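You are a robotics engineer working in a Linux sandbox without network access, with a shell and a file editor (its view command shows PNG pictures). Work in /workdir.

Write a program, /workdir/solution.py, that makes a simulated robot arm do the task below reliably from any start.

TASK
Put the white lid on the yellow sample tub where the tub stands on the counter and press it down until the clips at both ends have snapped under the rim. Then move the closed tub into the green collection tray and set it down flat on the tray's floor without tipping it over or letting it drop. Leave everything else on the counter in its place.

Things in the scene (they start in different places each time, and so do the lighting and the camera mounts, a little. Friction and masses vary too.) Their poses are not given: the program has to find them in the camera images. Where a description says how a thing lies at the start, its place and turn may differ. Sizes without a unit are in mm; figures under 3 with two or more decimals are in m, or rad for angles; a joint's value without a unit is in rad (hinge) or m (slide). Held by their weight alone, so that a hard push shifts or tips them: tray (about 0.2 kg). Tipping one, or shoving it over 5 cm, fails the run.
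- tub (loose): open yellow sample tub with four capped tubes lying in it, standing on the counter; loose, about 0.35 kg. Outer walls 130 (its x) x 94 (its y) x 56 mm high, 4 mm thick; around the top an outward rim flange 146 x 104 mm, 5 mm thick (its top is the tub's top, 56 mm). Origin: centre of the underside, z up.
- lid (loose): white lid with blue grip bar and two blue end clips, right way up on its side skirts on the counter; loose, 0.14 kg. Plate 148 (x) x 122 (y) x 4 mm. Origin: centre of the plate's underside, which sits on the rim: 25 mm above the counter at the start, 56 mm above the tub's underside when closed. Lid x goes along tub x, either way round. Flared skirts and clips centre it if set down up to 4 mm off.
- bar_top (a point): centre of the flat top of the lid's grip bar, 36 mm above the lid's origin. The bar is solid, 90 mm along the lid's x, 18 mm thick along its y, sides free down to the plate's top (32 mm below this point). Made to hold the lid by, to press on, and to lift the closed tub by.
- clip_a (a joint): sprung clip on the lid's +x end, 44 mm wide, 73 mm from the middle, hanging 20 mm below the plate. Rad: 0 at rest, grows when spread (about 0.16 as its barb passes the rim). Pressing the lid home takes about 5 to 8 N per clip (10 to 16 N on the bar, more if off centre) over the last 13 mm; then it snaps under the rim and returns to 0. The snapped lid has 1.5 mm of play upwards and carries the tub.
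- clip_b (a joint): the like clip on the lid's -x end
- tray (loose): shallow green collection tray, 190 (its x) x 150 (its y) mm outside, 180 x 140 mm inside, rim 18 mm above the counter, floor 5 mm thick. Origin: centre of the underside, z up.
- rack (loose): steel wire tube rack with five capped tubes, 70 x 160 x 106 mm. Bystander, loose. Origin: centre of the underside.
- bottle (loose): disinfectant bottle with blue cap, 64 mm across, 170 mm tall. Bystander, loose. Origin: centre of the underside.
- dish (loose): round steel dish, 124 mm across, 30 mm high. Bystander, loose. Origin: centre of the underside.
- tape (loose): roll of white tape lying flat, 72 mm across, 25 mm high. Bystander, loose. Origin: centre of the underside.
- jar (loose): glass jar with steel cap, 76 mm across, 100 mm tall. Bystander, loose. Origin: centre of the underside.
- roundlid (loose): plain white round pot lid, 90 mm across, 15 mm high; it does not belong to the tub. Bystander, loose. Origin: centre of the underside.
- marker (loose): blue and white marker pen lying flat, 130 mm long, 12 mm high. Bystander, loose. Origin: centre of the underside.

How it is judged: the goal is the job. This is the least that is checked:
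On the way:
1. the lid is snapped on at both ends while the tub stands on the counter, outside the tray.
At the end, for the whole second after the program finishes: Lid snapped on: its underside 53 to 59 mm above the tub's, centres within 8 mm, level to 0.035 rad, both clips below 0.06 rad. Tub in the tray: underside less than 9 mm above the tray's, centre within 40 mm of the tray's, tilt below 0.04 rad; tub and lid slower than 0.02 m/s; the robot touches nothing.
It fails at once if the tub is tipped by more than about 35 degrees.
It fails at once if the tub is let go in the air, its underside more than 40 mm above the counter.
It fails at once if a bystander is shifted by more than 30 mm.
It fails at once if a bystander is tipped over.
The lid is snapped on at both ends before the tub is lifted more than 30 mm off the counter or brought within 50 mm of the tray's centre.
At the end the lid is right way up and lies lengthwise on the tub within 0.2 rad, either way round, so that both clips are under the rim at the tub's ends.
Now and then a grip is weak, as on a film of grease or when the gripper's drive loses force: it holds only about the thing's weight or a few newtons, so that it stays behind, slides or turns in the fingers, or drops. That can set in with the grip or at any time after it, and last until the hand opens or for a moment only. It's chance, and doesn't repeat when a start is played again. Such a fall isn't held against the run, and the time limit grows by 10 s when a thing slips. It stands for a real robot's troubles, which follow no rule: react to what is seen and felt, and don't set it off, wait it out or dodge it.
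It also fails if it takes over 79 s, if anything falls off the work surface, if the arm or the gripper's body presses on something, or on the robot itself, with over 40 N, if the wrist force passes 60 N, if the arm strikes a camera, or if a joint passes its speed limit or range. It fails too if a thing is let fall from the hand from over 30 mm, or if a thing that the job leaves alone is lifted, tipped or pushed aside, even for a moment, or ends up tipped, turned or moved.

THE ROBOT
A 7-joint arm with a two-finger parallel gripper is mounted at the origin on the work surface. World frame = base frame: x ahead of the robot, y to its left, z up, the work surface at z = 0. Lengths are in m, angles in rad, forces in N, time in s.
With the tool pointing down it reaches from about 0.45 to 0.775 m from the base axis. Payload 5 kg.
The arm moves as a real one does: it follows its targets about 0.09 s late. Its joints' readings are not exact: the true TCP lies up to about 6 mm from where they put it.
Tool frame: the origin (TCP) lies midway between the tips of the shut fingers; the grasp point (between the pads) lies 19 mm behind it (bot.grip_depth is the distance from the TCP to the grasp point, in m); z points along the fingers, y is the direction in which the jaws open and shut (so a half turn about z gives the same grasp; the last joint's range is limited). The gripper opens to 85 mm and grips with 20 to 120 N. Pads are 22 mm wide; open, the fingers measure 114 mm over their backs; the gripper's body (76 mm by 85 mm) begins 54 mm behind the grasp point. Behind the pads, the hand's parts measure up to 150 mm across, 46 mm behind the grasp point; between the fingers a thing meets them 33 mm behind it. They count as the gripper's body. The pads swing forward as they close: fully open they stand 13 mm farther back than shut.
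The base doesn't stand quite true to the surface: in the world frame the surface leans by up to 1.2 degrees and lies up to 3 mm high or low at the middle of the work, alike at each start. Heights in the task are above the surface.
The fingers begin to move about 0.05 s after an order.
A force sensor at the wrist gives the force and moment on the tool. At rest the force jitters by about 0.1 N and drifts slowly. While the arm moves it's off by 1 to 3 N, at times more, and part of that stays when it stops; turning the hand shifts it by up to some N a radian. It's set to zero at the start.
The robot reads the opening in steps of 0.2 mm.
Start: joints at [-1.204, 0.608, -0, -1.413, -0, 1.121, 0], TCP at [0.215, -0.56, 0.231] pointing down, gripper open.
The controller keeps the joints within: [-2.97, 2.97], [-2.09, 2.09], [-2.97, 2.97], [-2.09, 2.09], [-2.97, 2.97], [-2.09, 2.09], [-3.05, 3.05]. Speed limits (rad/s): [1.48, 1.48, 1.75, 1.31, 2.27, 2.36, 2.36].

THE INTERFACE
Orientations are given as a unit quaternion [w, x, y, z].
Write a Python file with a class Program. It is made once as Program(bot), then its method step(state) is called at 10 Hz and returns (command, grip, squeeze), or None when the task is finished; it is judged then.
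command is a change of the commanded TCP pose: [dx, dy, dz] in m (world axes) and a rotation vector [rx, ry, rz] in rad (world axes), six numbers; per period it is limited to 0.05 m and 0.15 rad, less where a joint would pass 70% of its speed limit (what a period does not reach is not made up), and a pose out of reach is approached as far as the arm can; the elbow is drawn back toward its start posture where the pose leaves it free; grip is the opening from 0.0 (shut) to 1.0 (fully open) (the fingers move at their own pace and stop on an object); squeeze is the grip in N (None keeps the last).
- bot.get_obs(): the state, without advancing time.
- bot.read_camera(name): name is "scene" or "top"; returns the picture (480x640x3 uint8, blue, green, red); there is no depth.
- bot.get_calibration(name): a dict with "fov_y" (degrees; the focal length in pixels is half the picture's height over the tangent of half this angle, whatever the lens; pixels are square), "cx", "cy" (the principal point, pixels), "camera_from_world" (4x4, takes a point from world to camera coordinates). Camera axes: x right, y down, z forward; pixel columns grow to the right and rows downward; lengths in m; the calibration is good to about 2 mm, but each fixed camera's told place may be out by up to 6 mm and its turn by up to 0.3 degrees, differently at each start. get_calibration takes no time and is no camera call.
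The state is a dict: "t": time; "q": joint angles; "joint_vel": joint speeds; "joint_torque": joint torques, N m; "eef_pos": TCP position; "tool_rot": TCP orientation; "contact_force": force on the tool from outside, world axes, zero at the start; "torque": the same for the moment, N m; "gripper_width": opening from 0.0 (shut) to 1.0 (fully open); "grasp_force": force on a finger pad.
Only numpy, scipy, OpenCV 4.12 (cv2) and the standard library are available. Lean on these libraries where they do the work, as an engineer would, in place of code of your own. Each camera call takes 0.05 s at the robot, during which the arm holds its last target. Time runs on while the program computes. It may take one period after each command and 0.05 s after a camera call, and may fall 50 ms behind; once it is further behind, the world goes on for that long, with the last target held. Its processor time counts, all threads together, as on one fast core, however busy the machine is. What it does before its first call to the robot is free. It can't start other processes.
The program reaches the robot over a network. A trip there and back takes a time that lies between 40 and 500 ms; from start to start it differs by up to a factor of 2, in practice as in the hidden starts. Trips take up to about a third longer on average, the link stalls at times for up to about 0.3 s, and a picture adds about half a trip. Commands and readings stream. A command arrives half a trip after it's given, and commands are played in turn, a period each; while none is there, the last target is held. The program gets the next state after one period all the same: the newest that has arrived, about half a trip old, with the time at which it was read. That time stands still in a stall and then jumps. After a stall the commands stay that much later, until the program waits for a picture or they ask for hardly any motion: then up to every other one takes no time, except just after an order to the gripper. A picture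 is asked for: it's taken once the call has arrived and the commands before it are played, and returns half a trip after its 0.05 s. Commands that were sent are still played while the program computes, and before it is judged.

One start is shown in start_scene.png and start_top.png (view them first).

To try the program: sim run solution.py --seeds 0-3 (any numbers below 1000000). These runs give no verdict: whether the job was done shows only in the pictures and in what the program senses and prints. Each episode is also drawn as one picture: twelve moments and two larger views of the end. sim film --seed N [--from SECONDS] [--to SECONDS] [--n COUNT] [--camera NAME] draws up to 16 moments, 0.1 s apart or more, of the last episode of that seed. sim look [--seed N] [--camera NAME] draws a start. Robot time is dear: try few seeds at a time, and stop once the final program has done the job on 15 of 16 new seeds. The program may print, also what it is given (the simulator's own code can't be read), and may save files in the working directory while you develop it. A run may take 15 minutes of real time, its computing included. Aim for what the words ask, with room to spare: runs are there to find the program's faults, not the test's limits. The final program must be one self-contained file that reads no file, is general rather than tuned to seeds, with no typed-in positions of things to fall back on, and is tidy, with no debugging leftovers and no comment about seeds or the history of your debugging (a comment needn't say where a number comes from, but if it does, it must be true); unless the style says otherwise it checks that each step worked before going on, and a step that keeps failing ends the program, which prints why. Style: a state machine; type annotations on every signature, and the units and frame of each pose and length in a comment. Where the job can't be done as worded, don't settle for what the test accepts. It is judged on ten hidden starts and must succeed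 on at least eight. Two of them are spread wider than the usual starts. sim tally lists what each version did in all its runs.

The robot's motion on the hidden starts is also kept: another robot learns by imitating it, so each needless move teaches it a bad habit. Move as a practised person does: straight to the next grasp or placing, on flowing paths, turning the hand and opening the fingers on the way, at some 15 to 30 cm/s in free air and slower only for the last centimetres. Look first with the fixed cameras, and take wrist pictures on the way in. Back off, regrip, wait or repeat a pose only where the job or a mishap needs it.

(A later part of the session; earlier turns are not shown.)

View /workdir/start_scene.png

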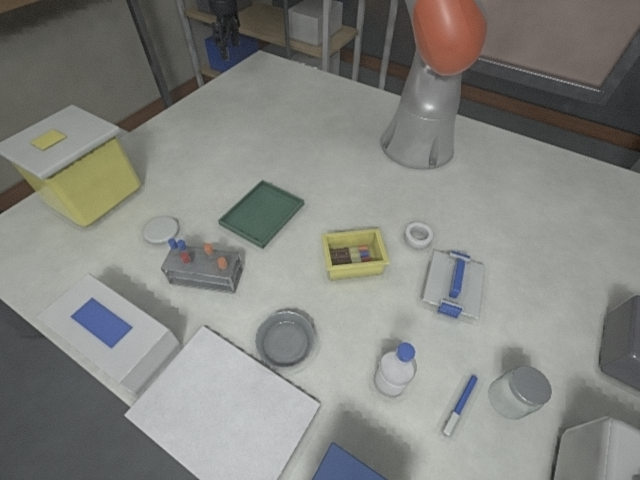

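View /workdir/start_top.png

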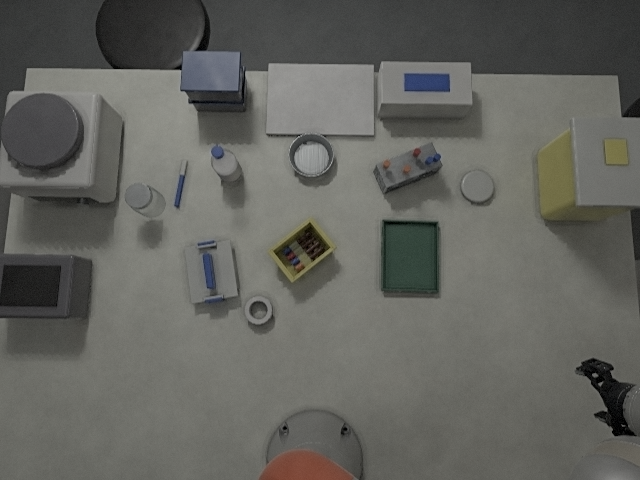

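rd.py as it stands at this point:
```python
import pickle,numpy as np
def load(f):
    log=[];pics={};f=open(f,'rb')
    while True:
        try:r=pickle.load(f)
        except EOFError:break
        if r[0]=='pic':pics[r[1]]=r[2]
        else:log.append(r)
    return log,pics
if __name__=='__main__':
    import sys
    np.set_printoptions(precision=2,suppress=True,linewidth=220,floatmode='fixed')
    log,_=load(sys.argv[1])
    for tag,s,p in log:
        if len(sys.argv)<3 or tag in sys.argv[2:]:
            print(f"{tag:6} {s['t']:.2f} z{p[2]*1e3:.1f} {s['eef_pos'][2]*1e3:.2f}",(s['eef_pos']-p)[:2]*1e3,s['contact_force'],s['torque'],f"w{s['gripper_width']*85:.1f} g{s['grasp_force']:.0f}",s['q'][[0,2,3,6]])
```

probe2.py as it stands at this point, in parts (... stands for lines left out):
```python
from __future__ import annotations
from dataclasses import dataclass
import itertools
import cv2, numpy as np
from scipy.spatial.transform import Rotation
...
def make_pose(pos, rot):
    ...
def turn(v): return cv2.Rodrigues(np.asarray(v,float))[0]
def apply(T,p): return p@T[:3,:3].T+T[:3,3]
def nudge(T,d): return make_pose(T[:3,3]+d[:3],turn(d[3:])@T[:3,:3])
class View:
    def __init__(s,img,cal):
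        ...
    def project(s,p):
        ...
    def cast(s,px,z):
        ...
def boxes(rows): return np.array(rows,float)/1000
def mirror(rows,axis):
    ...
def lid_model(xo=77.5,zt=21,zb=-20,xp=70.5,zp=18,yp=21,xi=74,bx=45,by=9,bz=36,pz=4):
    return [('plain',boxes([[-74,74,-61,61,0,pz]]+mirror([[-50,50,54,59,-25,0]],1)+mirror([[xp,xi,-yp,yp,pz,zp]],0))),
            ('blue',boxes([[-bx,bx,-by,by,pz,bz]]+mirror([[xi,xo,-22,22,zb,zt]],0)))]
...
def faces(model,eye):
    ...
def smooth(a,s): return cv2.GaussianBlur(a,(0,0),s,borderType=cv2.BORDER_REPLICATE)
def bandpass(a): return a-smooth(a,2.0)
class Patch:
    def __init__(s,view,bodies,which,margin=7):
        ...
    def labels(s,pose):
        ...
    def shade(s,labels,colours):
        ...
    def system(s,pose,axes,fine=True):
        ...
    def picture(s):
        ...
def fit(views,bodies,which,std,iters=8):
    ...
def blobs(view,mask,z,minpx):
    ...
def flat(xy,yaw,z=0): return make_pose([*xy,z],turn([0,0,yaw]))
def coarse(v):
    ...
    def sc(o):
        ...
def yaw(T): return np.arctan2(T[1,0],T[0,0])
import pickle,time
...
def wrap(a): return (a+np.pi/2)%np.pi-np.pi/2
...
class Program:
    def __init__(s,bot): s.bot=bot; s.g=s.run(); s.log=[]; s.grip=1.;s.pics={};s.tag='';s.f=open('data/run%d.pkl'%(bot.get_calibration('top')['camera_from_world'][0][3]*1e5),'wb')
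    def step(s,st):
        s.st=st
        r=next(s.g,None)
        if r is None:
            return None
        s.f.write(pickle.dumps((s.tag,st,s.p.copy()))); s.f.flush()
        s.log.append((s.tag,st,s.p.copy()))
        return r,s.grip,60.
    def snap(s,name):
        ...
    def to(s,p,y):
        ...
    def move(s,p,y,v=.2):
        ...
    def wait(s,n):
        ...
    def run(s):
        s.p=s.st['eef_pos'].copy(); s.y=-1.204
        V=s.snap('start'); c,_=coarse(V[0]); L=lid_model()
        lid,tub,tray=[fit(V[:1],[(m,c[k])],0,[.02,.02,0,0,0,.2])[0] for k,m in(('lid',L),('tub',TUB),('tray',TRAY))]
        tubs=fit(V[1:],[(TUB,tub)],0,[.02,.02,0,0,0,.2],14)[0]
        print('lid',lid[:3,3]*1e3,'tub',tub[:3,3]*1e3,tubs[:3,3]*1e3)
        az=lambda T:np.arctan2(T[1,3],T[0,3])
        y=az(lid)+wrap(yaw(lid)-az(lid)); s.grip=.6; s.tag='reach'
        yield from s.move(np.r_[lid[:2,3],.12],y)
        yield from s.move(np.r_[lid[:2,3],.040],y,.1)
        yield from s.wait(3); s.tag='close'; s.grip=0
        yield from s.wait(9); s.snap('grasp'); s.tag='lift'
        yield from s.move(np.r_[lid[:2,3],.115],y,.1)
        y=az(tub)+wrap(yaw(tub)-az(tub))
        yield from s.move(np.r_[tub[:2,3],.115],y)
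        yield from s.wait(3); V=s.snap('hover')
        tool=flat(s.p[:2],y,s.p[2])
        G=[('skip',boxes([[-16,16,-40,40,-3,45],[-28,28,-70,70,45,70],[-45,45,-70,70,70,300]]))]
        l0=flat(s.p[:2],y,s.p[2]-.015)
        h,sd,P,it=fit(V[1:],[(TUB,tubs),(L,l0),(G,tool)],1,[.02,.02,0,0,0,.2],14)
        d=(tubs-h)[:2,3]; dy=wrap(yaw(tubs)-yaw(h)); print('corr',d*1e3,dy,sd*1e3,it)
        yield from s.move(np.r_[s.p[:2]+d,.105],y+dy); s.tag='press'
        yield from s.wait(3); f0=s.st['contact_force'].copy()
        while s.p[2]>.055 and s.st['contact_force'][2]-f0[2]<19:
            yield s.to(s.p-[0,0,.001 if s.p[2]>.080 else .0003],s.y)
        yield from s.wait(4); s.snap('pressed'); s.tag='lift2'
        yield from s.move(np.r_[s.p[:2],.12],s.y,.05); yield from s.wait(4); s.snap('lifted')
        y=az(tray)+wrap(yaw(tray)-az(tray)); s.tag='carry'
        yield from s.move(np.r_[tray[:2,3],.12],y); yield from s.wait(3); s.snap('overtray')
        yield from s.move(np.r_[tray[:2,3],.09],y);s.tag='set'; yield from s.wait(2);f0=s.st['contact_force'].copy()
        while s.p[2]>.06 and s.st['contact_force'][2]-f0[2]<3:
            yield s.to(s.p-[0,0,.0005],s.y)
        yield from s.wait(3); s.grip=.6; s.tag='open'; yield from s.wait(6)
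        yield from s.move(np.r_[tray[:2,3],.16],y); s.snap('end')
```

```bash
cd /workdir; python3 - <<'E'
import re
s=open('probe2.py').read()
s=re.sub(r"def lid_model\(.*","def lid_model(xo=77.5,zt=18,zb=-19,xp=65,zp=17,yp=25,xi=73,bx=44,by=8.2,bz=35.5,pz=4):",s)
s=s.replace("[xp,xi,-yp","[xp,70,-yp").replace("[-50,50,54,59","[-59,59,56,60").replace("-by,by,pz,bz","-by,by,5,bz")
s=s.replace("return r,s.grip,60.","return r,s.grip,(60. if s.tag in('lift2','carry') else 20.)")
a=s.index("        while s.p[2]>.055"); b=s.index("        yield from s.wait(4); s.snap('pressed')")
s=s[:a]+"""        zc=None
        while s.p[2]>.055 and s.st['contact_force'][2]-f0[2]<42:
            z=s.st['eef_pos'][2]
            if zc is None and z<.077 and s.st['contact_force'][2]-f0[2]>12: zc=z
            if zc and z<zc-.0025: break
            nz=s.p[2]-.0015 if s.p[2]>.079 else min(s.p[2],max(s.p[2]-.0004,z-.0008))
            yield s.to(np.r_[s.p[:2],nz],s.y)
"""+s[b:]
s=s.replace("[0,0,.0005]","[0,0,.0007]").replace("tray[:2,3],.09]","tray[:2,3],.085]").replace("-f0[2]<3:","-f0[2]<2:")
open('probe2.py','w').write(s)
E
sim run probe2.py --seeds 1-2; ls -t data | head -3; for f in $(ls -t data/run* | head -2); do python3 rd.py $f close | tail -7; python3 rd.py $f press | tail -n +12 | cut -c1-100;python3 rd.py $f set open| tail -n 24 | head -16| cut -c1-100; done
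```

```text
seed 1: ran (29.5 s, 0.17 s of it while the program computed)
  peaks (forces smoothed over 0.04 s; joint_speed as a share of its limit): {'wrist_N': 56.83, 'joint_speed': 0.44}
  printed:
    lid [531.4  344.87  25.  ] tub [416.53  89.12   0.  ] [424.07  82.11   0.  ]
    corr [16.84 -8.52] -0.02659388533884144 [ 0.72  1.15 15.87] 7
seed 2: stopped at 79.00 s: out of time (79.0 s, 0.09 s of it while the program computed)
  peaks (forces smoothed over 0.04 s; joint_speed as a share of its limit): {'wrist_N': 34.15, 'joint_speed': 0.51}
  printed:
    lid [653.06  95.02  25.  ] tub [ 422.77 -404.18    0.  ] [ 415.87 -397.02    0.  ]
    corr [-11.32  -4.86] -0.004997668434135294 [ 0.75  0.76 12.16] 5
seed 1 drawn, picture: /workdir/pics/film_17_1.png
seed 2 drawn, picture: /workdir/pics/film_17_2.png
2 run
run-4086.pkl
run-687.pkl
run-2905.pkl
close  5.97 z40.0 40.00 [-0.00 -0.00] [ 0.11 -0.36  0.30] [-0.01 -0.01  0.04] w48.6 g0 [ 0.14  0.02 -1.27  1.38]
close  6.08 z40.0 40.00 [-0.00  0.00] [ 0.22 -0.46  0.50] [0.01 0.03 0.00] w34.1 g0 [ 0.14  0.01 -1.27  1.38]
close  6.17 z40.0 40.00 [-0.03 -0.02] [-0.94 -0.49  1.37] [-0.07  0.17  0.01] w19.2 g0 [ 0.14  0.01 -1.27  1.38]
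close  6.28 z40.0 40.07 [ 0.00 -0.01] [-0.09 -0.32  2.38] [-0.07  0.22  0.01] w17.5 g26 [ 0.14  0.01 -1.27  1.38]
close  6.38 z40.0 40.06 [ 0.00 -0.01] [-0.05 -0.31  2.44] [-0.05  0.21  0.01] w17.5 g26 [ 0.14  0.01 -1.27  1.38]
close  6.47 z40.0 40.06 [ 0.00 -0.01] [-0.13 -0.43  2.39] [-0.06  0.20  0.02] w17.5 g26 [ 0.14  0.01 -1.27  1.38]
close  6.58 z40.0 40.07 [ 0.00 -0.01] [-0.02 -0.63  2.20] [-0.07  0.23 -0.00] w17.5 g26 [ 0.14  0.01 -1.27  1.38]
press  13.29 z91.5 95.85 [-0.03  0.03] [ 0.06  0.55 -1.04] [-0.00  0.00 -0.02] w17.5 g25 [-0.86  0.1
press  13.39 z90.0 94.43 [-0.04  0.04] [ 0.06  0.10 -1.20] [ 0.01 -0.00  0.00] w17.5 g25 [-0.86  0.1
press  13.49 z88.5 92.98 [-0.03  0.03] [-0.15  0.14 -1.24] [-0.01 -0.01  0.00] w17.5 g25 [-0.86  0.1
press  13.59 z87.0 91.48 [-0.03  0.03] [-0.85 -0.33 -0.82] [0.03 0.01 0.02] w17.5 g25 [-0.85  0.10 -
press  13.69 z85.5 90.01 [0.03 0.03] [ 0.85  0.34 -0.85] [ 0.07 -0.18 -0.00] w17.5 g25 [-0.85  0.10 
press  13.79 z84.0 88.52 [0.06 0.03] [ 0.90 -0.04 -0.84] [ 0.10 -0.24 -0.02] w17.5 g25 [-0.85  0.10 
press  13.89 z82.5 87.03 [0.08 0.03] [ 0.94  0.41 -0.18] [ 0.13 -0.31 -0.02] w17.5 g25 [-0.85  0.09 
press  13.99 z81.0 85.55 [0.12 0.02] [1.14 0.82 0.03] [ 0.16 -0.40 -0.02] w17.5 g25 [-0.84  0.09 -1.
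press  14.09 z79.5 84.07 [0.16 0.02] [1.76 0.54 0.73] [ 0.22 -0.50 -0.03] w17.5 g26 [-0.84  0.09 -1.
press  14.19 z78.0 82.59 [0.21 0.02] [1.81 0.92 1.60] [ 0.27 -0.63 -0.03] w17.5 g26 [-0.84  0.08 -1.
press  14.29 z78.0 81.10 [0.22 0.02] [1.53 0.88 0.52] [ 0.23 -0.53 -0.00] w17.5 g26 [-0.84  0.08 -1.
press  14.39 z78.0 79.62 [ 0.16 -0.02] [1.02 0.37 3.20] [ 0.17 -0.35  0.01] w17.5 g26 [-0.83  0.08 -
press  14.49 z77.6 78.40 [ 0.18 -0.05] [1.19 0.51 4.51] [ 0.17 -0.35  0.00] w17.5 g26 [-0.83  0.07 -
press  14.59 z77.4 78.19 [ 0.20 -0.06] [0.99 0.88 4.54] [ 0.22 -0.35  0.00] w17.5 g26 [-0.83  0.07 -
press  14.69 z77.3 78.12 [ 0.21 -0.06] [0.93 0.97 5.31] [ 0.24 -0.36  0.01] w17.5 g26 [-0.83  0.07 -
press  14.79 z77.0 77.79 [ 0.20 -0.08] [0.49 0.20 4.01] [ 0.19 -0.41  0.00] w17.5 g26 [-0.83  0.07 -
press  14.89 z76.8 77.58 [ 0.21 -0.08] [0.56 0.83 4.06] [ 0.21 -0.44 -0.01] w17.5 g26 [-0.83  0.06 -
press  14.99 z76.6 77.44 [ 0.21 -0.07] [ 1.40  0.26 -1.42] [ 0.02 -0.36 -0.00] w17.5 g25 [-0.82  0.0
press  15.09 z76.3 77.08 [ 0.13 -0.02] [0.23 0.82 1.74] [ 0.10 -0.28 -0.00] w17.5 g26 [-0.82  0.06 -
press  15.19 z76.1 76.86 [ 0.13 -0.01] [0.51 0.53 1.29] [ 0.09 -0.30  0.02] w17.5 g26 [-0.82  0.06 -
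press  15.29 z75.9 76.67 [ 0.13 -0.01] [0.57 0.52 1.49] [ 0.11 -0.30  0.05] w17.5 g26 [-0.82  0.05 -
press  15.39 z75.5 76.35 [0.12 0.00] [0.88 0.66 0.94] [ 0.08 -0.26 -0.01] w17.5 g26 [-0.82  0.05 -1.
press  15.49 z75.3 76.11 [0.12 0.01] [0.92 0.79 1.37] [ 0.08 -0.30  0.01] w17.5 g26 [-0.82  0.05 -1.
press  15.59 z75.1 75.90 [0.12 0.01] [0.82 0.84 1.17] [ 0.12 -0.28  0.00] w17.5 g26 [-0.82  0.05 -1.
press  15.69 z74.8 75.61 [0.12 0.01] [1.00 0.88 0.96] [ 0.11 -0.28  0.01] w17.5 g26 [-0.81  0.05 -1.
press  15.79 z74.6 75.36 [0.12 0.01] [0.76 0.70 1.01] [ 0.10 -0.28 -0.01] w17.5 g26 [-0.81  0.05 -1.
press  15.89 z74.3 75.13 [0.12 0.01] [0.79 0.90 1.12] [ 0.10 -0.28  0.01] w17.5 g26 [-0.81  0.04 -1.
press  15.99 z74.1 74.86 [0.12 0.01] [0.74 0.74 1.04] [ 0.11 -0.27  0.01] w17.5 g26 [-0.81  0.04 -1.
press  16.09 z73.8 74.61 [0.12 0.01] [0.79 0.98 1.19] [ 0.10 -0.30  0.01] w17.5 g26 [-0.81  0.04 -1.
press  16.19 z73.6 74.37 [0.12 0.01] [1.10 0.98 1.13] [ 0.09 -0.31  0.01] w17.5 g26 [-0.81  0.04 -1.
press  16.29 z73.3 74.11 [0.12 0.01] [1.10 0.71 0.85] [ 0.11 -0.29  0.01] w17.5 g26 [-0.81  0.04 -1.
press  16.39 z73.1 73.86 [0.12 0.01] [1.01 0.42 1.09] [ 0.11 -0.29  0.02] w17.5 g26 [-0.81  0.04 -1.
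press  16.49 z72.8 73.61 [0.12 0.01] [1.18 0.60 0.65] [ 0.13 -0.29  0.01] w17.5 g26 [-0.81  0.04 -1.
press  16.59 z72.6 73.36 [0.12 0.01] [1.26 0.69 0.97] [ 0.10 -0.28  0.02] w17.5 g26 [-0.81  0.03 -1.
press  16.69 z72.3 73.11 [0.12 0.01] [1.17 0.36 0.78] [ 0.11 -0.29 -0.01] w17.5 g26 [-0.80  0.03 -1.
press  16.79 z72.1 72.86 [0.12 0.01] [1.18 0.42 0.66] [ 0.11 -0.29  0.02] w17.5 g26 [-0.80  0.03 -1.
press  16.89 z71.8 72.60 [0.12 0.01] [0.89 0.21 0.70] [ 0.11 -0.29  0.00] w17.5 g26 [-0.80  0.03 -1.
press  16.99 z71.6 72.35 [0.12 0.02] [1.09 0.37 0.90] [ 0.11 -0.26  0.00] w17.5 g26 [-0.80  0.03 -1.
press  17.09 z71.3 72.10 [0.12 0.02] [0.96 0.48 0.79] [ 0.14 -0.27  0.01] w17.5 g26 [-0.80  0.03 -1.
press  17.19 z71.0 71.77 [0.02 0.06] [-0.12  0.00 -2.00] [ 0.04 -0.06 -0.01] w17.5 g25 [-0.80  0.03 
press  17.29 z70.7 71.51 [-0.04  0.03] [-0.12  0.22 -1.60] [0.01 0.00 0.01] w17.5 g25 [-0.80  0.03 -
press  17.39 z70.4 71.25 [-0.04  0.03] [-0.17  0.16 -1.38] [-0.01  0.00  0.00] w17.5 g25 [-0.80  0.0
press  17.49 z70.1 70.94 [-0.04  0.03] [-0.11 -0.07 -1.43] [0.03 0.01 0.02] w17.5 g25 [-0.80  0.02 -
press  17.59 z69.9 70.72 [-0.03 -0.01] [-0.35 -0.23  1.61] [0.13 0.07 0.01] w17.5 g26 [-0.80  0.02 -
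press  17.69 z69.8 70.56 [-0.02 -0.05] [-1.29 -0.22  6.44] [0.41 0.29 0.02] w17.5 g26 [-0.80  0.02 -
press  17.79 z69.6 70.41 [ 0.00 -0.10] [-2.37  0.33 13.14] [0.71 0.57 0.02] w17.5 g27 [-0.80  0.02 -
press  17.89 z69.6 70.37 [ 0.01 -0.11] [-3.97  2.37 19.70] [1.07 0.90 0.02] w17.5 g28 [-0.80  0.02 -
press  17.99 z69.5 70.33 [ 0.01 -0.12] [-5.37  3.29 25.28] [1.34 1.14 0.00] w17.5 g29 [-0.80  0.02 -
press  18.09 z69.5 70.31 [ 0.02 -0.12] [-5.82  4.09 28.80] [ 1.51  1.33 -0.00] w17.5 g30 [-0.80  0.0
press  18.19 z69.5 70.31 [ 0.02 -0.12] [-6.09  4.38 30.14] [1.58 1.41 0.01] w17.5 g30 [-0.80  0.02 -
press  18.29 z69.5 70.30 [ 0.03 -0.12] [-6.58  4.67 31.12] [1.65 1.44 0.01] w17.5 g30 [-0.80  0.02 -
press  18.39 z69.5 70.30 [ 0.02 -0.12] [-6.77  5.20 31.54] [1.68 1.46 0.00] w17.5 g30 [-0.79  0.02 -
press  18.49 z69.5 70.29 [ 0.02 -0.12] [-6.90  4.83 32.03] [1.69 1.47 0.01] w17.5 g30 [-0.79  0.02 -
press  18.59 z69.5 70.29 [ 0.03 -0.12] [-6.72  4.98 32.17] [1.69 1.49 0.01] w17.5 g30 [-0.79  0.02 -
press  18.69 z69.5 70.29 [ 0.03 -0.12] [-6.86  4.97 32.17] [1.69 1.51 0.00] w17.5 g30 [-0.79  0.02 -
press  18.79 z69.5 70.29 [ 0.03 -0.12] [-6.88  5.10 32.45] [1.71 1.48 0.02] w17.5 g30 [-0.79  0.02 -
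press  18.89 z69.5 70.29 [ 0.03 -0.12] [-6.93  5.15 32.49] [1.71 1.50 0.01] w17.5 g30 [-0.79  0.01 -
press  18.97 z69.5 70.29 [ 0.03 -0.12] [-6.66  5.32 32.24] [1.71 1.48 0.01] w17.5 g30 [-0.79  0.01 -
press  18.97 z69.5 70.29 [ 0.03 -0.12] [-6.66  5.32 32.24] [1.71 1.48 0.01] w17.5 g30 [-0.79  0.01 -
press  19.19 z69.5 70.29 [ 0.03 -0.12] [-6.75  5.12 32.33] [ 1.71  1.48 -0.00] w17.5 g30 [-0.79  0.0
press  19.29 z69.5 70.29 [ 0.03 -0.12] [-6.83  5.08 32.33] [1.72 1.50 0.02] w17.5 g30 [-0.79  0.01 -
press  19.39 z69.5 70.29 [ 0.03 -0.12] [-6.69  5.26 32.44] [1.71 1.50 0.00] w17.5 g30 [-0.79  0.01 -
press  19.49 z69.5 70.29 [ 0.03 -0.12] [-7.06  5.28 32.18] [1.72 1.51 0.01] w17.5 g30 [-0.79  0.01 -
press  19.59 z69.5 70.29 [ 0.03 -0.12] [-7.13  4.99 32.28] [ 1.74  1.49 -0.00] w17.5 g30 [-0.79  0.0
press  19.69 z69.5 70.29 [ 0.03 -0.12] [-6.81  5.08 32.21] [ 1.72  1.50 -0.01] w17.5 g30 [-0.79  0.0
press  19.79 z69.5 70.29 [ 0.03 -0.11] [-6.78  5.39 32.42] [1.72 1.49 0.02] w17.5 g30 [-0.79  0.01 -
press  19.89 z69.5 70.29 [ 0.03 -0.12] [-6.92  5.09 32.13] [ 1.70  1.49 -0.00] w17.5 g30 [-0.79  0.0
press  19.99 z69.5 70.29 [ 0.03 -0.11] [-6.75  5.31 32.25] [1.72 1.48 0.00] w17.5 g30 [-0.79  0.01 -
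press  20.09 z69.5 70.29 [ 0.03 -0.11] [-6.83  5.17 32.49] [ 1.73  1.48 -0.01] w17.5 g30 [-0.79  0.0
press  20.19 z69.5 70.29 [ 0.03 -0.11] [-6.65  5.26 32.20] [1.73 1.48 0.00] w17.5 g30 [-0.79  0.01 -
press  20.29 z69.5 70.29 [ 0.03 -0.11] [-6.88  5.04 32.32] [ 1.72  1.48 -0.01] w17.5 g30 [-0.79  0.0
press  20.39 z69.5 70.29 [ 0.03 -0.11] [-6.91  5.37 32.35] [ 1.72  1.46 -0.00] w17.5 g30 [-0.79  0.0
press  20.49 z69.5 70.29 [ 0.03 -0.11] [-6.83  5.25 32.18] [ 1.74  1.49 -0.00] w17.5 g30 [-0.79  0.0
press  20.59 z69.5 70.29 [ 0.03 -0.11] [-6.81  4.91 32.59] [1.71 1.51 0.01] w17.5 g30 [-0.79  0.01 -
press  20.69 z69.5 70.29 [ 0.03 -0.11] [-6.85  5.32 32.20] [1.73 1.48 0.01] w17.5 g30 [-0.79  0.01 -
press  20.79 z69.5 70.29 [ 0.03 -0.11] [-6.78  5.45 32.27] [1.74 1.50 0.00] w17.5 g30 [-0.79  0.01 -
press  20.89 z69.5 70.29 [ 0.03 -0.11] [-6.87  5.27 32.38] [ 1.73  1.52 -0.01] w17.5 g30 [-0.79  0.0
press  20.99 z69.5 70.29 [ 0.03 -0.11] [-6.92  5.08 32.10] [ 1.73  1.47 -0.01] w17.5 g30 [-0.79  0.0
press  21.09 z69.5 70.29 [ 0.03 -0.11] [-6.91  5.43 32.17] [1.73 1.49 0.00] w17.5 g30 [-0.79  0.01 -
press  21.19 z69.5 70.29 [ 0.03 -0.11] [-6.65  5.26 32.21] [1.73 1.47 0.01] w17.5 g30 [-0.79  0.01 -
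press  21.29 z69.5 70.29 [ 0.03 -0.11] [-6.65  5.22 32.27] [1.73 1.48 0.00] w17.5 g30 [-0.79  0.01 -
press  21.39 z69.5 70.29 [ 0.03 -0.11] [-6.93  5.25 32.41] [ 1.72  1.48 -0.02] w17.5 g30 [-0.79  0.0
press  21.49 z69.5 70.29 [ 0.03 -0.11] [-6.66  5.21 32.17] [ 1.74  1.48 -0.01] w17.5 g30 [-0.79  0.0
press  21.59 z69.5 70.29 [ 0.03 -0.11] [-6.81  5.11 32.50] [1.72 1.50 0.01] w17.5 g30 [-0.79  0.01 -
press  21.69 z69.5 70.29 [ 0.03 -0.11] [-6.68  5.36 32.21] [1.73 1.47 0.01] w17.5 g30 [-0.79  0.01 -
press  21.79 z69.5 70.29 [ 0.03 -0.11] [-6.84  5.42 32.59] [1.73 1.49 0.02] w17.5 g30 [-0.79  0.01 -
press  21.89 z69.5 70.29 [ 0.04 -0.11] [-6.54  5.48 32.61] [1.73 1.47 0.01] w17.5 g30 [-0.79  0.00 -
press  21.99 z69.5 70.29 [ 0.03 -0.11] [-6.69  5.24 32.42] [ 1.73  1.48 -0.01] w17.5 g30 [-0.79  0.0
press  22.09 z69.5 70.29 [ 0.03 -0.11] [-6.59  4.95 32.28] [1.73 1.48 0.00] w17.5 g30 [-0.79  0.00 -
press  22.19 z69.5 70.29 [ 0.03 -0.11] [-6.93  5.25 32.21] [1.75 1.46 0.00] w17.5 g30 [-0.79  0.00 -
press  22.29 z69.5 70.29 [ 0.03 -0.11] [-6.64  5.56 32.34] [1.74 1.47 0.02] w17.5 g30 [-0.79  0.00 -
press  22.39 z69.5 70.29 [ 0.03 -0.11] [-6.62  5.25 32.40] [ 1.72  1.49 -0.00] w17.5 g30 [-0.79  0.0
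press  22.49 z69.5 70.29 [ 0.03 -0.11] [-6.80  5.14 32.59] [1.76 1.50 0.00] w17.5 g30 [-0.79  0.00 -
press  22.59 z69.5 70.29 [ 0.03 -0.11] [-6.68  5.39 32.40] [1.74 1.51 0.01] w17.5 g30 [-0.79  0.00 -
press  22.69 z69.5 70.29 [ 0.03 -0.11] [-6.60  4.94 32.08] [1.74 1.49 0.00] w17.5 g30 [-0.79  0.00 -
press  22.79 z69.5 70.29 [ 0.03 -0.11] [-6.90  4.94 32.44] [1.72 1.51 0.02] w17.5 g30 [-0.78  0.00 -
press  22.89 z69.5 70.29 [ 0.03 -0.12] [-6.85  4.84 32.38] [1.72 1.50 0.01] w17.5 g30 [-0.78  0.00 -
press  22.99 z69.5 70.29 [ 0.02 -0.12] [-6.86  5.19 32.08] [1.72 1.51 0.03] w17.5 g30 [-0.78  0.00 -
press  23.09 z69.5 70.29 [ 0.02 -0.12] [-6.76  5.09 32.32] [1.69 1.53 0.03] w17.5 g30 [-0.78  0.00 -
press  23.19 z69.5 70.29 [ 0.01 -0.12] [-6.95  5.03 32.44] [1.69 1.53 0.00] w17.5 g30 [-0.78  0.00 -
press  23.29 z69.5 70.29 [ 0.02 -0.12] [-6.90  4.97 32.60] [1.69 1.52 0.01] w17.5 g30 [-0.78  0.00 -
press  23.39 z69.5 70.29 [ 0.01 -0.12] [-6.90  5.13 32.37] [1.70 1.53 0.04] w17.5 g30 [-0.78  0.00 -
press  23.49 z69.5 70.29 [ 0.01 -0.12] [-7.07  4.90 32.59] [1.69 1.53 0.00] w17.5 g30 [-0.78  0.00 -
press  23.59 z69.5 70.29 [ 0.02 -0.12] [-6.71  5.10 32.60] [1.70 1.54 0.03] w17.5 g30 [-0.78  0.00 -
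press  23.69 z69.5 70.29 [ 0.02 -0.12] [-7.24  4.96 32.47] [1.70 1.53 0.02] w17.5 g30 [-0.78  0.00 -
press  23.79 z69.5 70.29 [ 0.01 -0.12] [-7.10  5.28 32.59] [1.68 1.54 0.00] w17.5 g30 [-0.78  0.00 -
press  23.89 z69.5 70.29 [ 0.02 -0.12] [-7.03  4.97 32.56] [1.68 1.52 0.02] w17.5 g30 [-0.78  0.00 -
press  23.99 z69.5 70.29 [ 0.01 -0.12] [-7.10  5.06 32.29] [1.71 1.53 0.02] w17.5 g30 [-0.78  0.00 -
press  24.09 z69.5 70.29 [ 0.01 -0.12] [-7.14  5.28 32.47] [1.70 1.54 0.02] w17.5 g30 [-0.78  0.00 -
press  24.19 z69.5 70.29 [ 0.01 -0.12] [-6.92  4.99 32.50] [1.69 1.53 0.04] w17.5 g30 [-0.78  0.00 -
press  24.24 z69.5 70.29 [ 0.01 -0.12] [-7.03  5.18 32.50] [1.69 1.53 0.02] w17.5 g30 [-0.78  0.00 -
press  24.39 z69.5 70.29 [ 0.01 -0.12] [-6.96  5.02 32.37] [1.72 1.54 0.04] w17.5 g30 [-0.78  0.00 -
press  24.49 z69.5 70.29 [ 0.01 -0.12] [-6.87  5.03 32.66] [1.71 1.54 0.02] w17.5 g30 [-0.78  0.00 -
press  24.59 z69.5 70.29 [ 0.01 -0.12] [-6.94  4.93 32.72] [1.70 1.55 0.02] w17.5 g30 [-0.78  0.00 -
press  24.69 z69.5 70.29 [ 0.01 -0.12] [-6.97  5.03 32.79] [1.70 1.52 0.04] w17.5 g30 [-0.78  0.00 -
press  24.79 z69.5 70.29 [ 0.01 -0.12] [-6.96  4.97 32.73] [1.71 1.53 0.02] w17.5 g30 [-0.78  0.00 -
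press  24.89 z69.5 70.29 [ 0.01 -0.12] [-6.85  4.73 32.49] [1.69 1.56 0.00] w17.5 g30 [-0.78  0.00 -
press  24.99 z69.5 70.29 [ 0.01 -0.12] [-7.13  5.33 32.60] [1.71 1.53 0.02] w17.5 g30 [-0.78  0.00 -
press  25.09 z69.5 70.29 [ 0.01 -0.12] [-7.10  4.79 32.90] [1.70 1.53 0.02] w17.5 g30 [-0.78  0.00 -
press  25.19 z69.5 70.29 [ 0.01 -0.12] [-7.14  5.14 32.50] [1.71 1.55 0.02] w17.5 g30 [-0.78  0.00 -
press  25.29 z69.5 70.29 [ 0.01 -0.12] [-7.06  5.08 32.34] [1.70 1.54 0.01] w17.5 g30 [-0.78  0.00 -
press  25.39 z69.5 70.29 [ 0.01 -0.12] [-6.95  5.28 32.69] [1.72 1.54 0.02] w17.5 g30 [-0.78  0.00 -
press  25.49 z69.5 70.29 [ 0.01 -0.12] [-7.06  4.92 32.56] [ 1.72  1.52 -0.00] w17.5 g30 [-0.78  0.0
press  25.59 z69.5 70.29 [ 0.01 -0.12] [-7.26  4.99 32.55] [ 1.73  1.53 -0.00] w17.5 g30 [-0.78  0.0
press  25.69 z69.5 70.29 [ 0.01 -0.12] [-7.01  4.96 32.69] [1.72 1.51 0.01] w17.5 g30 [-0.78  0.00 -
press  25.79 z69.5 70.29 [ 0.01 -0.12] [-7.34  5.09 32.68] [1.71 1.55 0.03] w17.5 g30 [-0.78  0.00 -
press  25.89 z69.5 70.29 [ 0.01 -0.12] [-6.97  5.34 32.57] [1.69 1.54 0.01] w17.5 g30 [-0.78  0.00 -
press  25.99 z69.5 70.29 [ 0.01 -0.12] [-7.01  4.85 32.48] [1.73 1.54 0.03] w17.5 g30 [-0.78  0.00 -
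press  26.09 z69.5 70.29 [ 0.01 -0.12] [-7.19  4.79 32.82] [1.71 1.55 0.03] w17.5 g30 [-0.78  0.00 -
press  26.19 z69.5 70.29 [ 0.01 -0.12] [-6.89  4.96 32.61] [1.70 1.55 0.02] w17.5 g30 [-0.78  0.00 -
press  26.29 z69.5 70.29 [ 0.01 -0.12] [-7.10  5.14 32.79] [1.71 1.54 0.03] w17.5 g30 [-0.78  0.00 -
press  26.39 z69.5 70.29 [ 0.01 -0.12] [-6.97  4.96 32.58] [1.71 1.53 0.01] w17.5 g30 [-0.78  0.00 -
press  26.49 z69.5 70.29 [ 0.01 -0.12] [-7.40  4.88 32.52] [1.74 1.55 0.01] w17.5 g30 [-0.78  0.00 -
< truncated lines 157-610 >
...ess  71.89 z69.5 70.29 [-0.01 -0.10] [-7.32  5.27 33.00] [1.79 1.58 0.02] w17.5 g30 [-0.78 -0.00 -
press  71.99 z69.5 70.29 [-0.01 -0.10] [-7.22  5.39 32.88] [1.76 1.60 0.01] w17.5 g30 [-0.78 -0.00 -
press  72.09 z69.5 70.29 [-0.00 -0.10] [-7.21  5.30 32.88] [1.78 1.59 0.03] w17.5 g30 [-0.78 -0.00 -
press  72.19 z69.5 70.29 [-0.01 -0.10] [-7.45  5.16 33.21] [1.77 1.60 0.02] w17.5 g30 [-0.78 -0.00 -
press  72.29 z69.5 70.29 [-0.01 -0.10] [-7.31  5.39 33.38] [1.78 1.59 0.02] w17.5 g30 [-0.78 -0.00 -
press  72.39 z69.5 70.28 [-0.01 -0.10] [-7.20  5.40 32.86] [1.76 1.62 0.04] w17.5 g30 [-0.78 -0.00 -
press  72.49 z69.5 70.29 [-0.01 -0.10] [-7.09  5.31 32.96] [1.77 1.60 0.02] w17.5 g30 [-0.78 -0.00 -
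press  72.59 z69.5 70.29 [-0.01 -0.10] [-7.27  5.28 32.92] [1.76 1.63 0.00] w17.5 g30 [-0.78 -0.00 -
press  72.69 z69.5 70.29 [-0.01 -0.10] [-7.19  5.43 33.17] [1.78 1.58 0.01] w17.5 g30 [-0.78 -0.00 -
press  72.79 z69.5 70.29 [-0.00 -0.10] [-7.25  5.29 33.27] [1.78 1.59 0.02] w17.5 g30 [-0.78 -0.00 -
press  72.89 z69.5 70.29 [-0.01 -0.10] [-7.05  5.48 33.28] [1.78 1.59 0.02] w17.5 g30 [-0.78 -0.00 -
press  72.99 z69.5 70.29 [-0.01 -0.10] [-7.30  5.37 33.27] [1.76 1.59 0.02] w17.5 g30 [-0.78 -0.00 -
press  73.09 z69.5 70.29 [-0.01 -0.10] [-7.20  5.37 33.25] [1.76 1.59 0.03] w17.5 g30 [-0.78 -0.00 -
press  73.19 z69.5 70.29 [-0.01 -0.10] [-7.17  5.47 33.13] [1.75 1.59 0.02] w17.5 g30 [-0.78 -0.00 -
press  73.29 z69.5 70.29 [-0.00 -0.10] [-7.02  5.02 33.22] [1.77 1.58 0.00] w17.5 g30 [-0.78 -0.00 -
press  73.39 z69.5 70.29 [-0.01 -0.10] [-7.27  5.33 33.24] [1.76 1.60 0.01] w17.5 g30 [-0.78 -0.00 -
press  73.49 z69.5 70.29 [-0.01 -0.10] [-7.11  5.30 33.22] [1.76 1.60 0.01] w17.5 g30 [-0.78 -0.00 -
press  73.59 z69.5 70.29 [-0.01 -0.10] [-7.36  5.23 33.10] [1.77 1.58 0.03] w17.5 g30 [-0.78 -0.00 -
press  73.69 z69.5 70.29 [-0.01 -0.10] [-7.55  5.31 33.12] [1.78 1.59 0.02] w17.5 g30 [-0.78 -0.00 -
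press  73.79 z69.5 70.29 [-0.01 -0.10] [-7.20  5.41 33.11] [1.75 1.61 0.02] w17.5 g30 [-0.78 -0.00 -
press  73.89 z69.5 70.29 [-0.01 -0.10] [-7.18  5.41 33.33] [1.77 1.61 0.02] w17.5 g30 [-0.78 -0.00 -
press  73.99 z69.5 70.29 [-0.01 -0.10] [-7.31  5.24 33.16] [1.79 1.59 0.02] w17.5 g30 [-0.78 -0.00 -
press  74.09 z69.5 70.29 [-0.01 -0.10] [-7.23  5.26 33.30] [1.79 1.59 0.03] w17.5 g30 [-0.78 -0.00 -
press  74.19 z69.5 70.29 [-0.01 -0.10] [-7.12  5.28 33.37] [1.76 1.59 0.02] w17.5 g30 [-0.78 -0.00 -
press  74.29 z69.5 70.29 [-0.01 -0.10] [-7.33  5.33 33.50] [1.78 1.59 0.03] w17.5 g30 [-0.78 -0.00 -
press  74.39 z69.5 70.29 [-0.01 -0.10] [-7.29  5.13 33.15] [1.76 1.60 0.02] w17.5 g30 [-0.78 -0.00 -
press  74.49 z69.5 70.29 [-0.01 -0.10] [-7.42  5.35 33.01] [1.77 1.58 0.02] w17.5 g30 [-0.78 -0.00 -
press  74.59 z69.5 70.29 [-0.01 -0.10] [-7.17  5.47 33.30] [1.78 1.60 0.00] w17.5 g30 [-0.78 -0.00 -
press  74.69 z69.5 70.29 [-0.01 -0.10] [-7.27  5.25 33.67] [1.77 1.59 0.02] w17.5 g30 [-0.78 -0.00 -
press  74.79 z69.5 70.29 [-0.01 -0.10] [-7.36  5.37 33.40] [1.76 1.60 0.01] w17.5 g30 [-0.78 -0.00 -
press  74.89 z69.5 70.29 [-0.01 -0.10] [-7.12  5.50 33.24] [1.76 1.61 0.02] w17.5 g30 [-0.78 -0.00 -
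press  74.99 z69.5 70.29 [-0.01 -0.10] [-7.16  5.47 33.40] [ 1.76  1.57 -0.00] w17.5 g30 [-0.78 -0.0
press  75.09 z69.5 70.29 [-0.01 -0.10] [-7.31  5.51 33.52] [1.78 1.59 0.03] w17.5 g30 [-0.78 -0.00 -
press  75.19 z69.5 70.29 [-0.01 -0.10] [-7.24  5.27 33.25] [1.77 1.60 0.04] w17.5 g30 [-0.78 -0.00 -
press  75.29 z69.5 70.29 [-0.01 -0.10] [-7.27  5.24 33.16] [1.75 1.60 0.01] w17.5 g30 [-0.78 -0.00 -
press  75.39 z69.5 70.29 [-0.01 -0.10] [-7.26  5.24 33.10] [1.77 1.58 0.01] w17.5 g30 [-0.78 -0.00 -
press  75.49 z69.5 70.29 [-0.01 -0.10] [-7.41  5.51 33.04] [1.77 1.58 0.02] w17.5 g30 [-0.78 -0.00 -
press  75.59 z69.5 70.29 [-0.01 -0.10] [-7.30  5.39 33.05] [ 1.78  1.58 -0.01] w17.5 g30 [-0.78 -0.0
press  75.69 z69.5 70.29 [-0.01 -0.10] [-7.65  5.30 33.28] [1.76 1.59 0.03] w17.5 g30 [-0.78 -0.00 -
press  75.79 z69.5 70.29 [-0.01 -0.10] [-7.47  5.34 33.17] [1.77 1.60 0.01] w17.5 g30 [-0.78 -0.00 -
press  75.89 z69.5 70.29 [-0.01 -0.10] [-6.98  5.49 33.39] [1.77 1.61 0.00] w17.5 g30 [-0.78 -0.00 -
press  75.99 z69.5 70.29 [-0.00 -0.10] [-7.49  5.28 33.24] [1.75 1.59 0.03] w17.5 g30 [-0.78 -0.00 -
press  76.09 z69.5 70.29 [-0.01 -0.10] [-7.43  5.49 33.40] [1.77 1.59 0.01] w17.5 g30 [-0.78 -0.00 -
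press  76.19 z69.5 70.29 [-0.01 -0.10] [-7.40  5.37 33.32] [1.77 1.61 0.01] w17.5 g30 [-0.78 -0.00 -
press  76.29 z69.5 70.29 [-0.01 -0.10] [-7.02  5.11 33.53] [1.77 1.60 0.01] w17.5 g30 [-0.78 -0.00 -
press  76.39 z69.5 70.29 [-0.01 -0.10] [-7.30  5.41 33.51] [1.76 1.59 0.03] w17.5 g30 [-0.78 -0.00 -
press  76.49 z69.5 70.29 [-0.01 -0.10] [-7.27  5.23 33.49] [1.78 1.59 0.03] w17.5 g30 [-0.78 -0.00 -
press  76.59 z69.5 70.29 [-0.01 -0.10] [-7.31  5.19 33.40] [1.76 1.59 0.01] w17.5 g30 [-0.78 -0.00 -
press  76.69 z69.5 70.29 [-0.01 -0.10] [-7.28  5.23 33.35] [1.75 1.60 0.03] w17.5 g30 [-0.78 -0.00 -
press  76.79 z69.5 70.29 [-0.00 -0.10] [-7.31  5.47 33.55] [1.76 1.60 0.02] w17.5 g30 [-0.78 -0.00 -
press  76.89 z69.5 70.29 [-0.01 -0.10] [-7.42  5.27 33.18] [1.78 1.59 0.03] w17.5 g30 [-0.78 -0.00 -
press  76.99 z69.5 70.29 [-0.00 -0.10] [-7.17  5.53 32.99] [1.76 1.60 0.03] w17.5 g30 [-0.78 -0.00 -
press  77.09 z69.5 70.29 [-0.01 -0.10] [-7.20  5.60 33.20] [1.76 1.60 0.01] w17.5 g30 [-0.78 -0.00 -
press  77.19 z69.5 70.29 [-0.01 -0.10] [-7.40  5.44 33.18] [1.77 1.60 0.02] w17.5 g30 [-0.78 -0.00 -
press  77.29 z69.5 70.29 [-0.01 -0.10] [-7.45  5.39 33.41] [1.77 1.59 0.03] w17.5 g30 [-0.78 -0.00 -
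press  77.39 z69.5 70.28 [-0.01 -0.10] [-7.21  5.54 33.17] [1.76 1.58 0.01] w17.5 g30 [-0.78 -0.00 -
press  77.49 z69.5 70.29 [-0.01 -0.10] [-7.18  5.43 33.35] [1.76 1.58 0.03] w17.5 g30 [-0.78 -0.00 -
press  77.59 z69.5 70.29 [-0.01 -0.10] [-7.30  5.42 33.28] [1.76 1.60 0.02] w17.5 g30 [-0.78 -0.00 -
press  77.69 z69.5 70.29 [-0.01 -0.10] [-7.31  5.49 33.37] [1.77 1.60 0.00] w17.5 g30 [-0.78 -0.00 -
press  77.79 z69.5 70.29 [-0.01 -0.10] [-7.06  5.42 33.32] [1.75 1.60 0.01] w17.5 g30 [-0.78 -0.00 -
press  77.89 z69.5 70.29 [-0.01 -0.10] [-7.11  5.26 33.38] [1.77 1.60 0.02] w17.5 g30 [-0.78 -0.00 -
press  77.99 z69.5 70.29 [-0.01 -0.10] [-7.20  5.20 33.35] [1.75 1.61 0.00] w17.5 g30 [-0.78 -0.00 -
press  78.09 z69.5 70.29 [-0.01 -0.10] [-7.14  5.41 33.21] [1.77 1.59 0.02] w17.5 g30 [-0.78 -0.00 -
press  78.19 z69.5 70.29 [-0.01 -0.10] [-7.12  5.44 33.20] [1.77 1.61 0.00] w17.5 g30 [-0.78 -0.00 -
press  78.29 z69.5 70.29 [-0.01 -0.10] [-7.34  5.40 33.50] [1.77 1.59 0.02] w17.5 g30 [-0.78 -0.00 -
press  78.39 z69.5 70.29 [-0.01 -0.10] [-7.30  5.40 33.38] [1.77 1.61 0.02] w17.5 g30 [-0.78 -0.00 -
press  78.49 z69.5 70.29 [-0.00 -0.10] [-7.03  5.41 33.46] [1.77 1.60 0.02] w17.5 g30 [-0.78 -0.00 -
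press  78.59 z69.5 70.29 [-0.01 -0.10] [-7.22  5.15 33.25] [1.76 1.58 0.01] w17.5 g30 [-0.78 -0.00 -
press  78.69 z69.5 70.29 [-0.01 -0.10] [-7.13  5.22 33.37] [1.76 1.60 0.03] w17.5 g30 [-0.78 -0.00 -
press  78.79 z69.5 70.29 [-0.01 -0.10] [-7.09  5.44 33.37] [1.78 1.60 0.03] w17.5 g30 [-0.78 -0.00 -
press  78.89 z69.5 70.29 [-0.01 -0.10] [-7.07  5.45 33.20] [1.76 1.59 0.01] w17.5 g30 [-0.78 -0.00 -
close  6.93 z40.0 40.00 [-0.00 -0.00] [-0.44  1.54 -0.07] [0.02 0.00 0.01] w48.6 g0 [ 0.47  0.17 -1.38 -0.97]
close  7.03 z40.0 40.00 [-0.00 -0.00] [-0.11  1.41  0.04] [ 0.02 -0.01  0.00] w34.1 g0 [ 0.47  0.16 -1.38 -0.98]
close  7.13 z40.0 40.02 [0.04 0.01] [-0.33  1.14  0.92] [-0.01 -0.09  0.02] w19.2 g0 [ 0.48  0.16 -1.38 -0.98]
close  7.23 z40.0 40.08 [0.03 0.01] [-0.36  0.95  2.90] [-0.07  0.21  0.06] w17.5 g26 [ 0.48  0.15 -1.37 -0.99]
close  7.33 z40.0 40.09 [0.03 0.01] [-0.46  1.19  2.72] [-0.05  0.20  0.06] w17.5 g26 [ 0.49  0.15 -1.37 -0.99]
close  7.43 z40.0 40.09 [0.03 0.02] [-0.25  1.27  3.10] [-0.03  0.23  0.04] w17.5 g26 [ 0.49  0.14 -1.37 -0.99]
close  7.53 z40.0 40.08 [0.02 0.02] [-0.60  1.30  2.61] [-0.04  0.22  0.05] w17.5 g26 [ 0.49  0.14 -1.37 -1.00]
press  13.73 z91.5 96.00 [-0.04 -0.01] [ 0.29  1.06 -1.37] [ 0.03 -0.01  0.03] w17.5 g25 [ 0.35 -0.2
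press  13.83 z90.0 94.50 [-0.03 -0.01] [ 0.78  0.72 -1.66] [ 0.01 -0.01  0.01] w17.5 g25 [ 0.35 -0.2
press  13.93 z88.5 93.00 [-0.03  0.00] [ 0.17  1.10 -1.51] [ 0.01 -0.01  0.00] w17.5 g25 [ 0.34 -0.2
press  14.03 z87.0 91.50 [-0.03 -0.01] [ 0.40  1.02 -1.41] [-0.01  0.01 -0.01] w17.5 g25 [ 0.34 -0.1
press  14.13 z85.5 90.00 [-0.03 -0.01] [ 0.19  0.92 -1.38] [ 0.01 -0.01  0.02] w17.5 g25 [ 0.34 -0.1
press  14.23 z84.0 88.50 [-0.03 -0.02] [ 0.50  0.92 -0.97] [ 0.00 -0.01  0.01] w17.5 g25 [ 0.34 -0.1
press  14.33 z82.5 87.00 [-0.04 -0.00] [ 0.14  0.41 -1.13] [ 0.01 -0.01  0.01] w17.5 g25 [ 0.34 -0.1
press  14.43 z81.0 85.50 [-0.09 -0.01] [-0.45  0.94 -1.21] [0.02 0.21 0.04] w17.5 g25 [ 0.33 -0.18 -
press  14.53 z79.5 83.99 [-0.13 -0.01] [-0.76  0.95 -0.66] [0.03 0.28 0.04] w17.5 g25 [ 0.33 -0.18 -
press  14.63 z78.0 82.49 [-0.16  0.01] [-0.68  0.78 -0.16] [0.03 0.39 0.04] w17.5 g25 [ 0.33 -0.18 -
press  14.73 z78.0 80.98 [-0.20 -0.00] [-1.34  1.13  0.42] [0.06 0.47 0.03] w17.5 g25 [ 0.33 -0.18 -
press  14.83 z78.0 79.52 [-0.12  0.00] [-0.66  1.01  2.07] [0.03 0.39 0.07] w17.5 g25 [ 0.33 -0.17 -
press  14.93 z77.6 78.27 [-0.13 -0.00] [-1.31  1.12  3.10] [0.03 0.42 0.08] w17.5 g26 [ 0.33 -0.17 -
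press  15.03 z77.2 78.03 [-0.11  0.00] [-1.10  0.76  3.56] [0.01 0.43 0.09] w17.5 g26 [ 0.32 -0.17 -
press  15.13 z77.2 77.97 [-0.08 -0.04] [-1.03  0.53  3.87] [0.00 0.45 0.08] w17.5 g26 [ 0.32 -0.17 -
press  15.23 z76.8 77.64 [-0.10  0.04] [-1.26  1.11  4.23] [0.08 0.46 0.08] w17.5 g26 [ 0.32 -0.17 -
press  15.33 z76.5 77.33 [-0.09  0.02] [-1.05  0.89  4.22] [0.05 0.47 0.07] w17.5 g26 [ 0.32 -0.16 -
press  15.43 z76.3 77.14 [-0.08 -0.04] [-0.86  0.73  2.47] [0.02 0.23 0.05] w17.5 g25 [ 0.32 -0.16 -
press  15.53 z76.1 76.86 [-0.06 -0.01] [-1.03  0.66  1.39] [-0.04  0.18  0.05] w17.5 g25 [ 0.32 -0.1
press  15.63 z75.8 76.57 [-0.05  0.00] [-0.97  0.50  1.89] [-0.01  0.13  0.08] w17.5 g25 [ 0.32 -0.1
press  15.73 z75.6 76.35 [-0.03  0.01] [-0.71  0.90  2.15] [-0.01  0.09  0.07] w17.5 g25 [ 0.32 -0.1
press  15.83 z75.3 76.09 [-0.01  0.01] [-0.87  0.79  2.57] [0.01 0.07 0.08] w17.5 g26 [ 0.32 -0.16 -
press  15.93 z75.0 75.78 [-0.04  0.05] [-0.38  1.39 -0.04] [0.12 0.09 0.08] w17.5 g25 [ 0.32 -0.16 -
press  16.02 z74.8 75.57 [-0.03  0.02] [-0.54  0.97  0.71] [0.03 0.06 0.07] w17.5 g25 [ 0.31 -0.16 -
press  16.13 z74.5 75.29 [-0.02  0.00] [-0.63  0.69  0.54] [-0.02  0.06  0.06] w17.5 g25 [ 0.31 -0.1
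press  16.23 z74.2 75.00 [-0.03  0.01] [-0.34  0.63  0.08] [0.00 0.05 0.07] w17.5 g25 [ 0.31 -0.15 -
press  16.33 z74.0 74.76 [-0.03 -0.00] [-0.12  0.81  0.34] [0.03 0.06 0.06] w17.5 g25 [ 0.30 -0.15 -
press  16.43 z73.7 74.49 [-0.02 -0.00] [-0.14  0.59  0.47] [-0.02  0.05  0.08] w17.5 g25 [ 0.30 -0.1
press  16.53 z73.4 74.21 [-0.02  0.00] [-0.11  0.97  0.14] [0.02 0.06 0.09] w17.5 g25 [ 0.30 -0.14 -
press  16.63 z73.2 73.96 [-0.02 -0.04] [0.03 0.64 0.29] [-0.02  0.05  0.08] w17.5 g25 [ 0.30 -0.14 -
press  16.73 z72.9 73.69 [-0.02 -0.02] [-0.10  0.54  0.61] [-0.03  0.07  0.07] w17.5 g25 [ 0.30 -0.1
press  16.83 z72.6 73.42 [-0.02 -0.00] [-0.24  0.67  0.06] [0.01 0.05 0.09] w17.5 g25 [ 0.30 -0.14 -
press  16.93 z72.4 73.16 [-0.03  0.05] [-0.01  1.15  0.26] [0.08 0.03 0.07] w17.5 g25 [ 0.30 -0.14 -
press  17.03 z72.1 72.89 [-0.02  0.02] [0.09 0.59 0.54] [0.02 0.06 0.06] w17.5 g25 [ 0.30 -0.14 -2.0
press  17.13 z71.8 72.62 [-0.03  0.01] [-0.35  0.83  0.48] [0.02 0.06 0.08] w17.5 g25 [ 0.29 -0.13 -
press  17.23 z71.6 72.36 [-0.02  0.00] [-0.01  0.86  0.63] [0.02 0.04 0.07] w17.5 g25 [ 0.29 -0.13 -
press  17.33 z71.3 72.10 [-0.02  0.00] [-0.26  0.89  0.23] [0.01 0.07 0.07] w17.5 g25 [ 0.29 -0.12 -
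press  17.43 z71.0 71.83 [ 0.02 -0.03] [ 0.42  0.82 -0.46] [ 0.01 -0.10  0.07] w17.5 g25 [ 0.29 -0.1
press  17.53 z70.8 71.56 [0.01 0.03] [ 0.79  0.89 -0.72] [ 0.03 -0.07  0.04] w17.5 g25 [ 0.28 -0.12 
press  17.62 z70.5 71.32 [0.01 0.01] [ 0.33  0.98 -0.45] [-0.01 -0.08  0.04] w17.5 g25 [ 0.28 -0.12 
press  17.73 z70.2 71.03 [ 0.01 -0.00] [ 0.58  0.98 -0.57] [-0.00 -0.08  0.03] w17.5 g25 [ 0.28 -0.1
press  17.83 z70.0 70.76 [ 0.01 -0.01] [ 0.39  1.23 -0.56] [ 0.01 -0.08  0.04] w17.5 g25 [ 0.28 -0.1
press  17.93 z69.7 70.51 [ 0.02 -0.01] [ 0.73  1.46 -0.93] [0.02 0.10 0.04] w17.5 g25 [ 0.27 -0.11 -
press  18.03 z69.4 70.22 [-0.07 -0.02] [0.09 0.41 1.52] [0.01 0.24 0.05] w17.5 g25 [ 0.27 -0.11 -2.0
press  18.13 z69.2 70.00 [-0.01 -0.03] [0.61 0.07 2.85] [-0.05  0.23  0.08] w17.5 g26 [ 0.27 -0.10 -
press  18.23 z69.0 69.79 [ 0.04 -0.04] [ 0.88 -0.64  4.37] [-0.06  0.24  0.08] w17.5 g26 [ 0.27 -0.1
press  18.33 z68.7 69.52 [ 0.10 -0.05] [ 1.40 -1.26  5.76] [-0.14  0.21  0.09] w17.5 g26 [ 0.26 -0.1
press  18.43 z68.6 69.45 [ 0.12 -0.06] [-2.80 -1.92 22.24] [-0.20  0.98  0.09] w17.5 g28 [ 0.26 -0.1
press  18.53 z68.6 69.39 [ 0.14 -0.07] [-5.04 -3.02 31.35] [-0.55  1.37  0.09] w17.5 g29 [ 0.26 -0.0
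press  18.63 z68.6 69.33 [ 0.15 -0.05] [-7.98 -2.78 45.28] [-0.44  2.00  0.12] w17.5 g31 [ 0.26 -0.0
press  18.73 z68.6 69.31 [ 0.16 -0.05] [-9.00 -3.65 49.32] [-0.48  2.22  0.10] w17.5 g32 [ 0.26 -0.0
press  18.83 z68.6 69.31 [ 0.16 -0.05] [-10.19  -3.26  51.73] [-0.51  2.35  0.08] w17.5 g32 [ 0.26 -
press  18.93 z68.6 69.31 [ 0.17 -0.09] [-9.65 -3.85 51.87] [-0.60  2.35  0.09] w17.5 g32 [ 0.26 -0.0
set    25.27 z80.1 82.10 [-0.11  0.09] [ 0.55  0.82 -5.08] [ 0.02 -0.07  0.02] w16.9 g62 [-0.45 -0.0
set    25.37 z79.4 81.40 [-0.12  0.07] [ 0.28  0.92 -5.53] [ 0.04 -0.05  0.01] w16.9 g62 [-0.45 -0.0
set    25.47 z78.7 80.71 [-0.12  0.07] [ 0.15  0.88 -5.37] [ 0.02 -0.08  0.02] w16.9 g62 [-0.45 -0.0
set    25.57 z78.0 80.01 [-0.12  0.07] [ 0.30  0.96 -5.48] [ 0.03 -0.07  0.02] w16.9 g62 [-0.45 -0.0
set    25.67 z77.3 79.31 [-0.12  0.07] [ 0.67  0.92 -5.46] [ 0.01 -0.06  0.01] w16.9 g62 [-0.46 -0.0
set    25.77 z76.6 78.61 [-0.12  0.07] [ 0.51  1.18 -5.40] [ 0.03 -0.09  0.01] w16.9 g62 [-0.46 -0.0
set    25.87 z75.9 77.91 [-0.12  0.07] [ 0.28  1.35 -5.64] [ 0.02 -0.07  0.01] w16.9 g62 [-0.46 -0.0
set    25.97 z75.2 77.21 [-0.12  0.07] [ 0.60  1.14 -5.34] [ 0.04 -0.07  0.02] w16.9 g62 [-0.46 -0.0
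set    26.07 z74.5 76.51 [-0.12  0.07] [ 0.61  0.65 -5.55] [ 0.02 -0.06  0.03] w16.9 g62 [-0.46 -0.0
set    26.17 z74.5 75.83 [-0.09  0.05] [ 0.45  0.96 -3.18] [0.04 0.01 0.01] w16.9 g62 [-0.46 -0.06 -
set    26.27 z74.5 75.15 [-0.07  0.05] [ 0.93  0.75 -3.18] [0.04 0.00 0.02] w16.9 g62 [-0.46 -0.06 -
set    26.37 z74.5 74.60 [-0.03  0.02] [0.87 0.92 0.25] [ 0.07  0.04 -0.00] w16.9 g63 [-0.46 -0.06 -
open   26.47 z74.5 74.52 [-0.03 -0.02] [0.55 0.79 0.86] [0.07 0.16 0.02] w16.9 g63 [-0.46 -0.06 -2.0
open   26.57 z74.5 74.51 [-0.03 -0.01] [0.53 0.51 0.93] [0.02 0.21 0.05] w16.9 g63 [-0.46 -0.06 -2.0
open   26.67 z74.5 74.50 [-0.03 -0.00] [0.61 0.61 0.20] [ 0.01 -0.00  0.03] w19.4 g0 [-0.46 -0.06 -2
open   26.77 z74.5 74.50 [-0.00 -0.00] [0.44 0.69 0.13] [-0.00 -0.02  0.01] w33.9 g0 [-0.46 -0.06 -2
```

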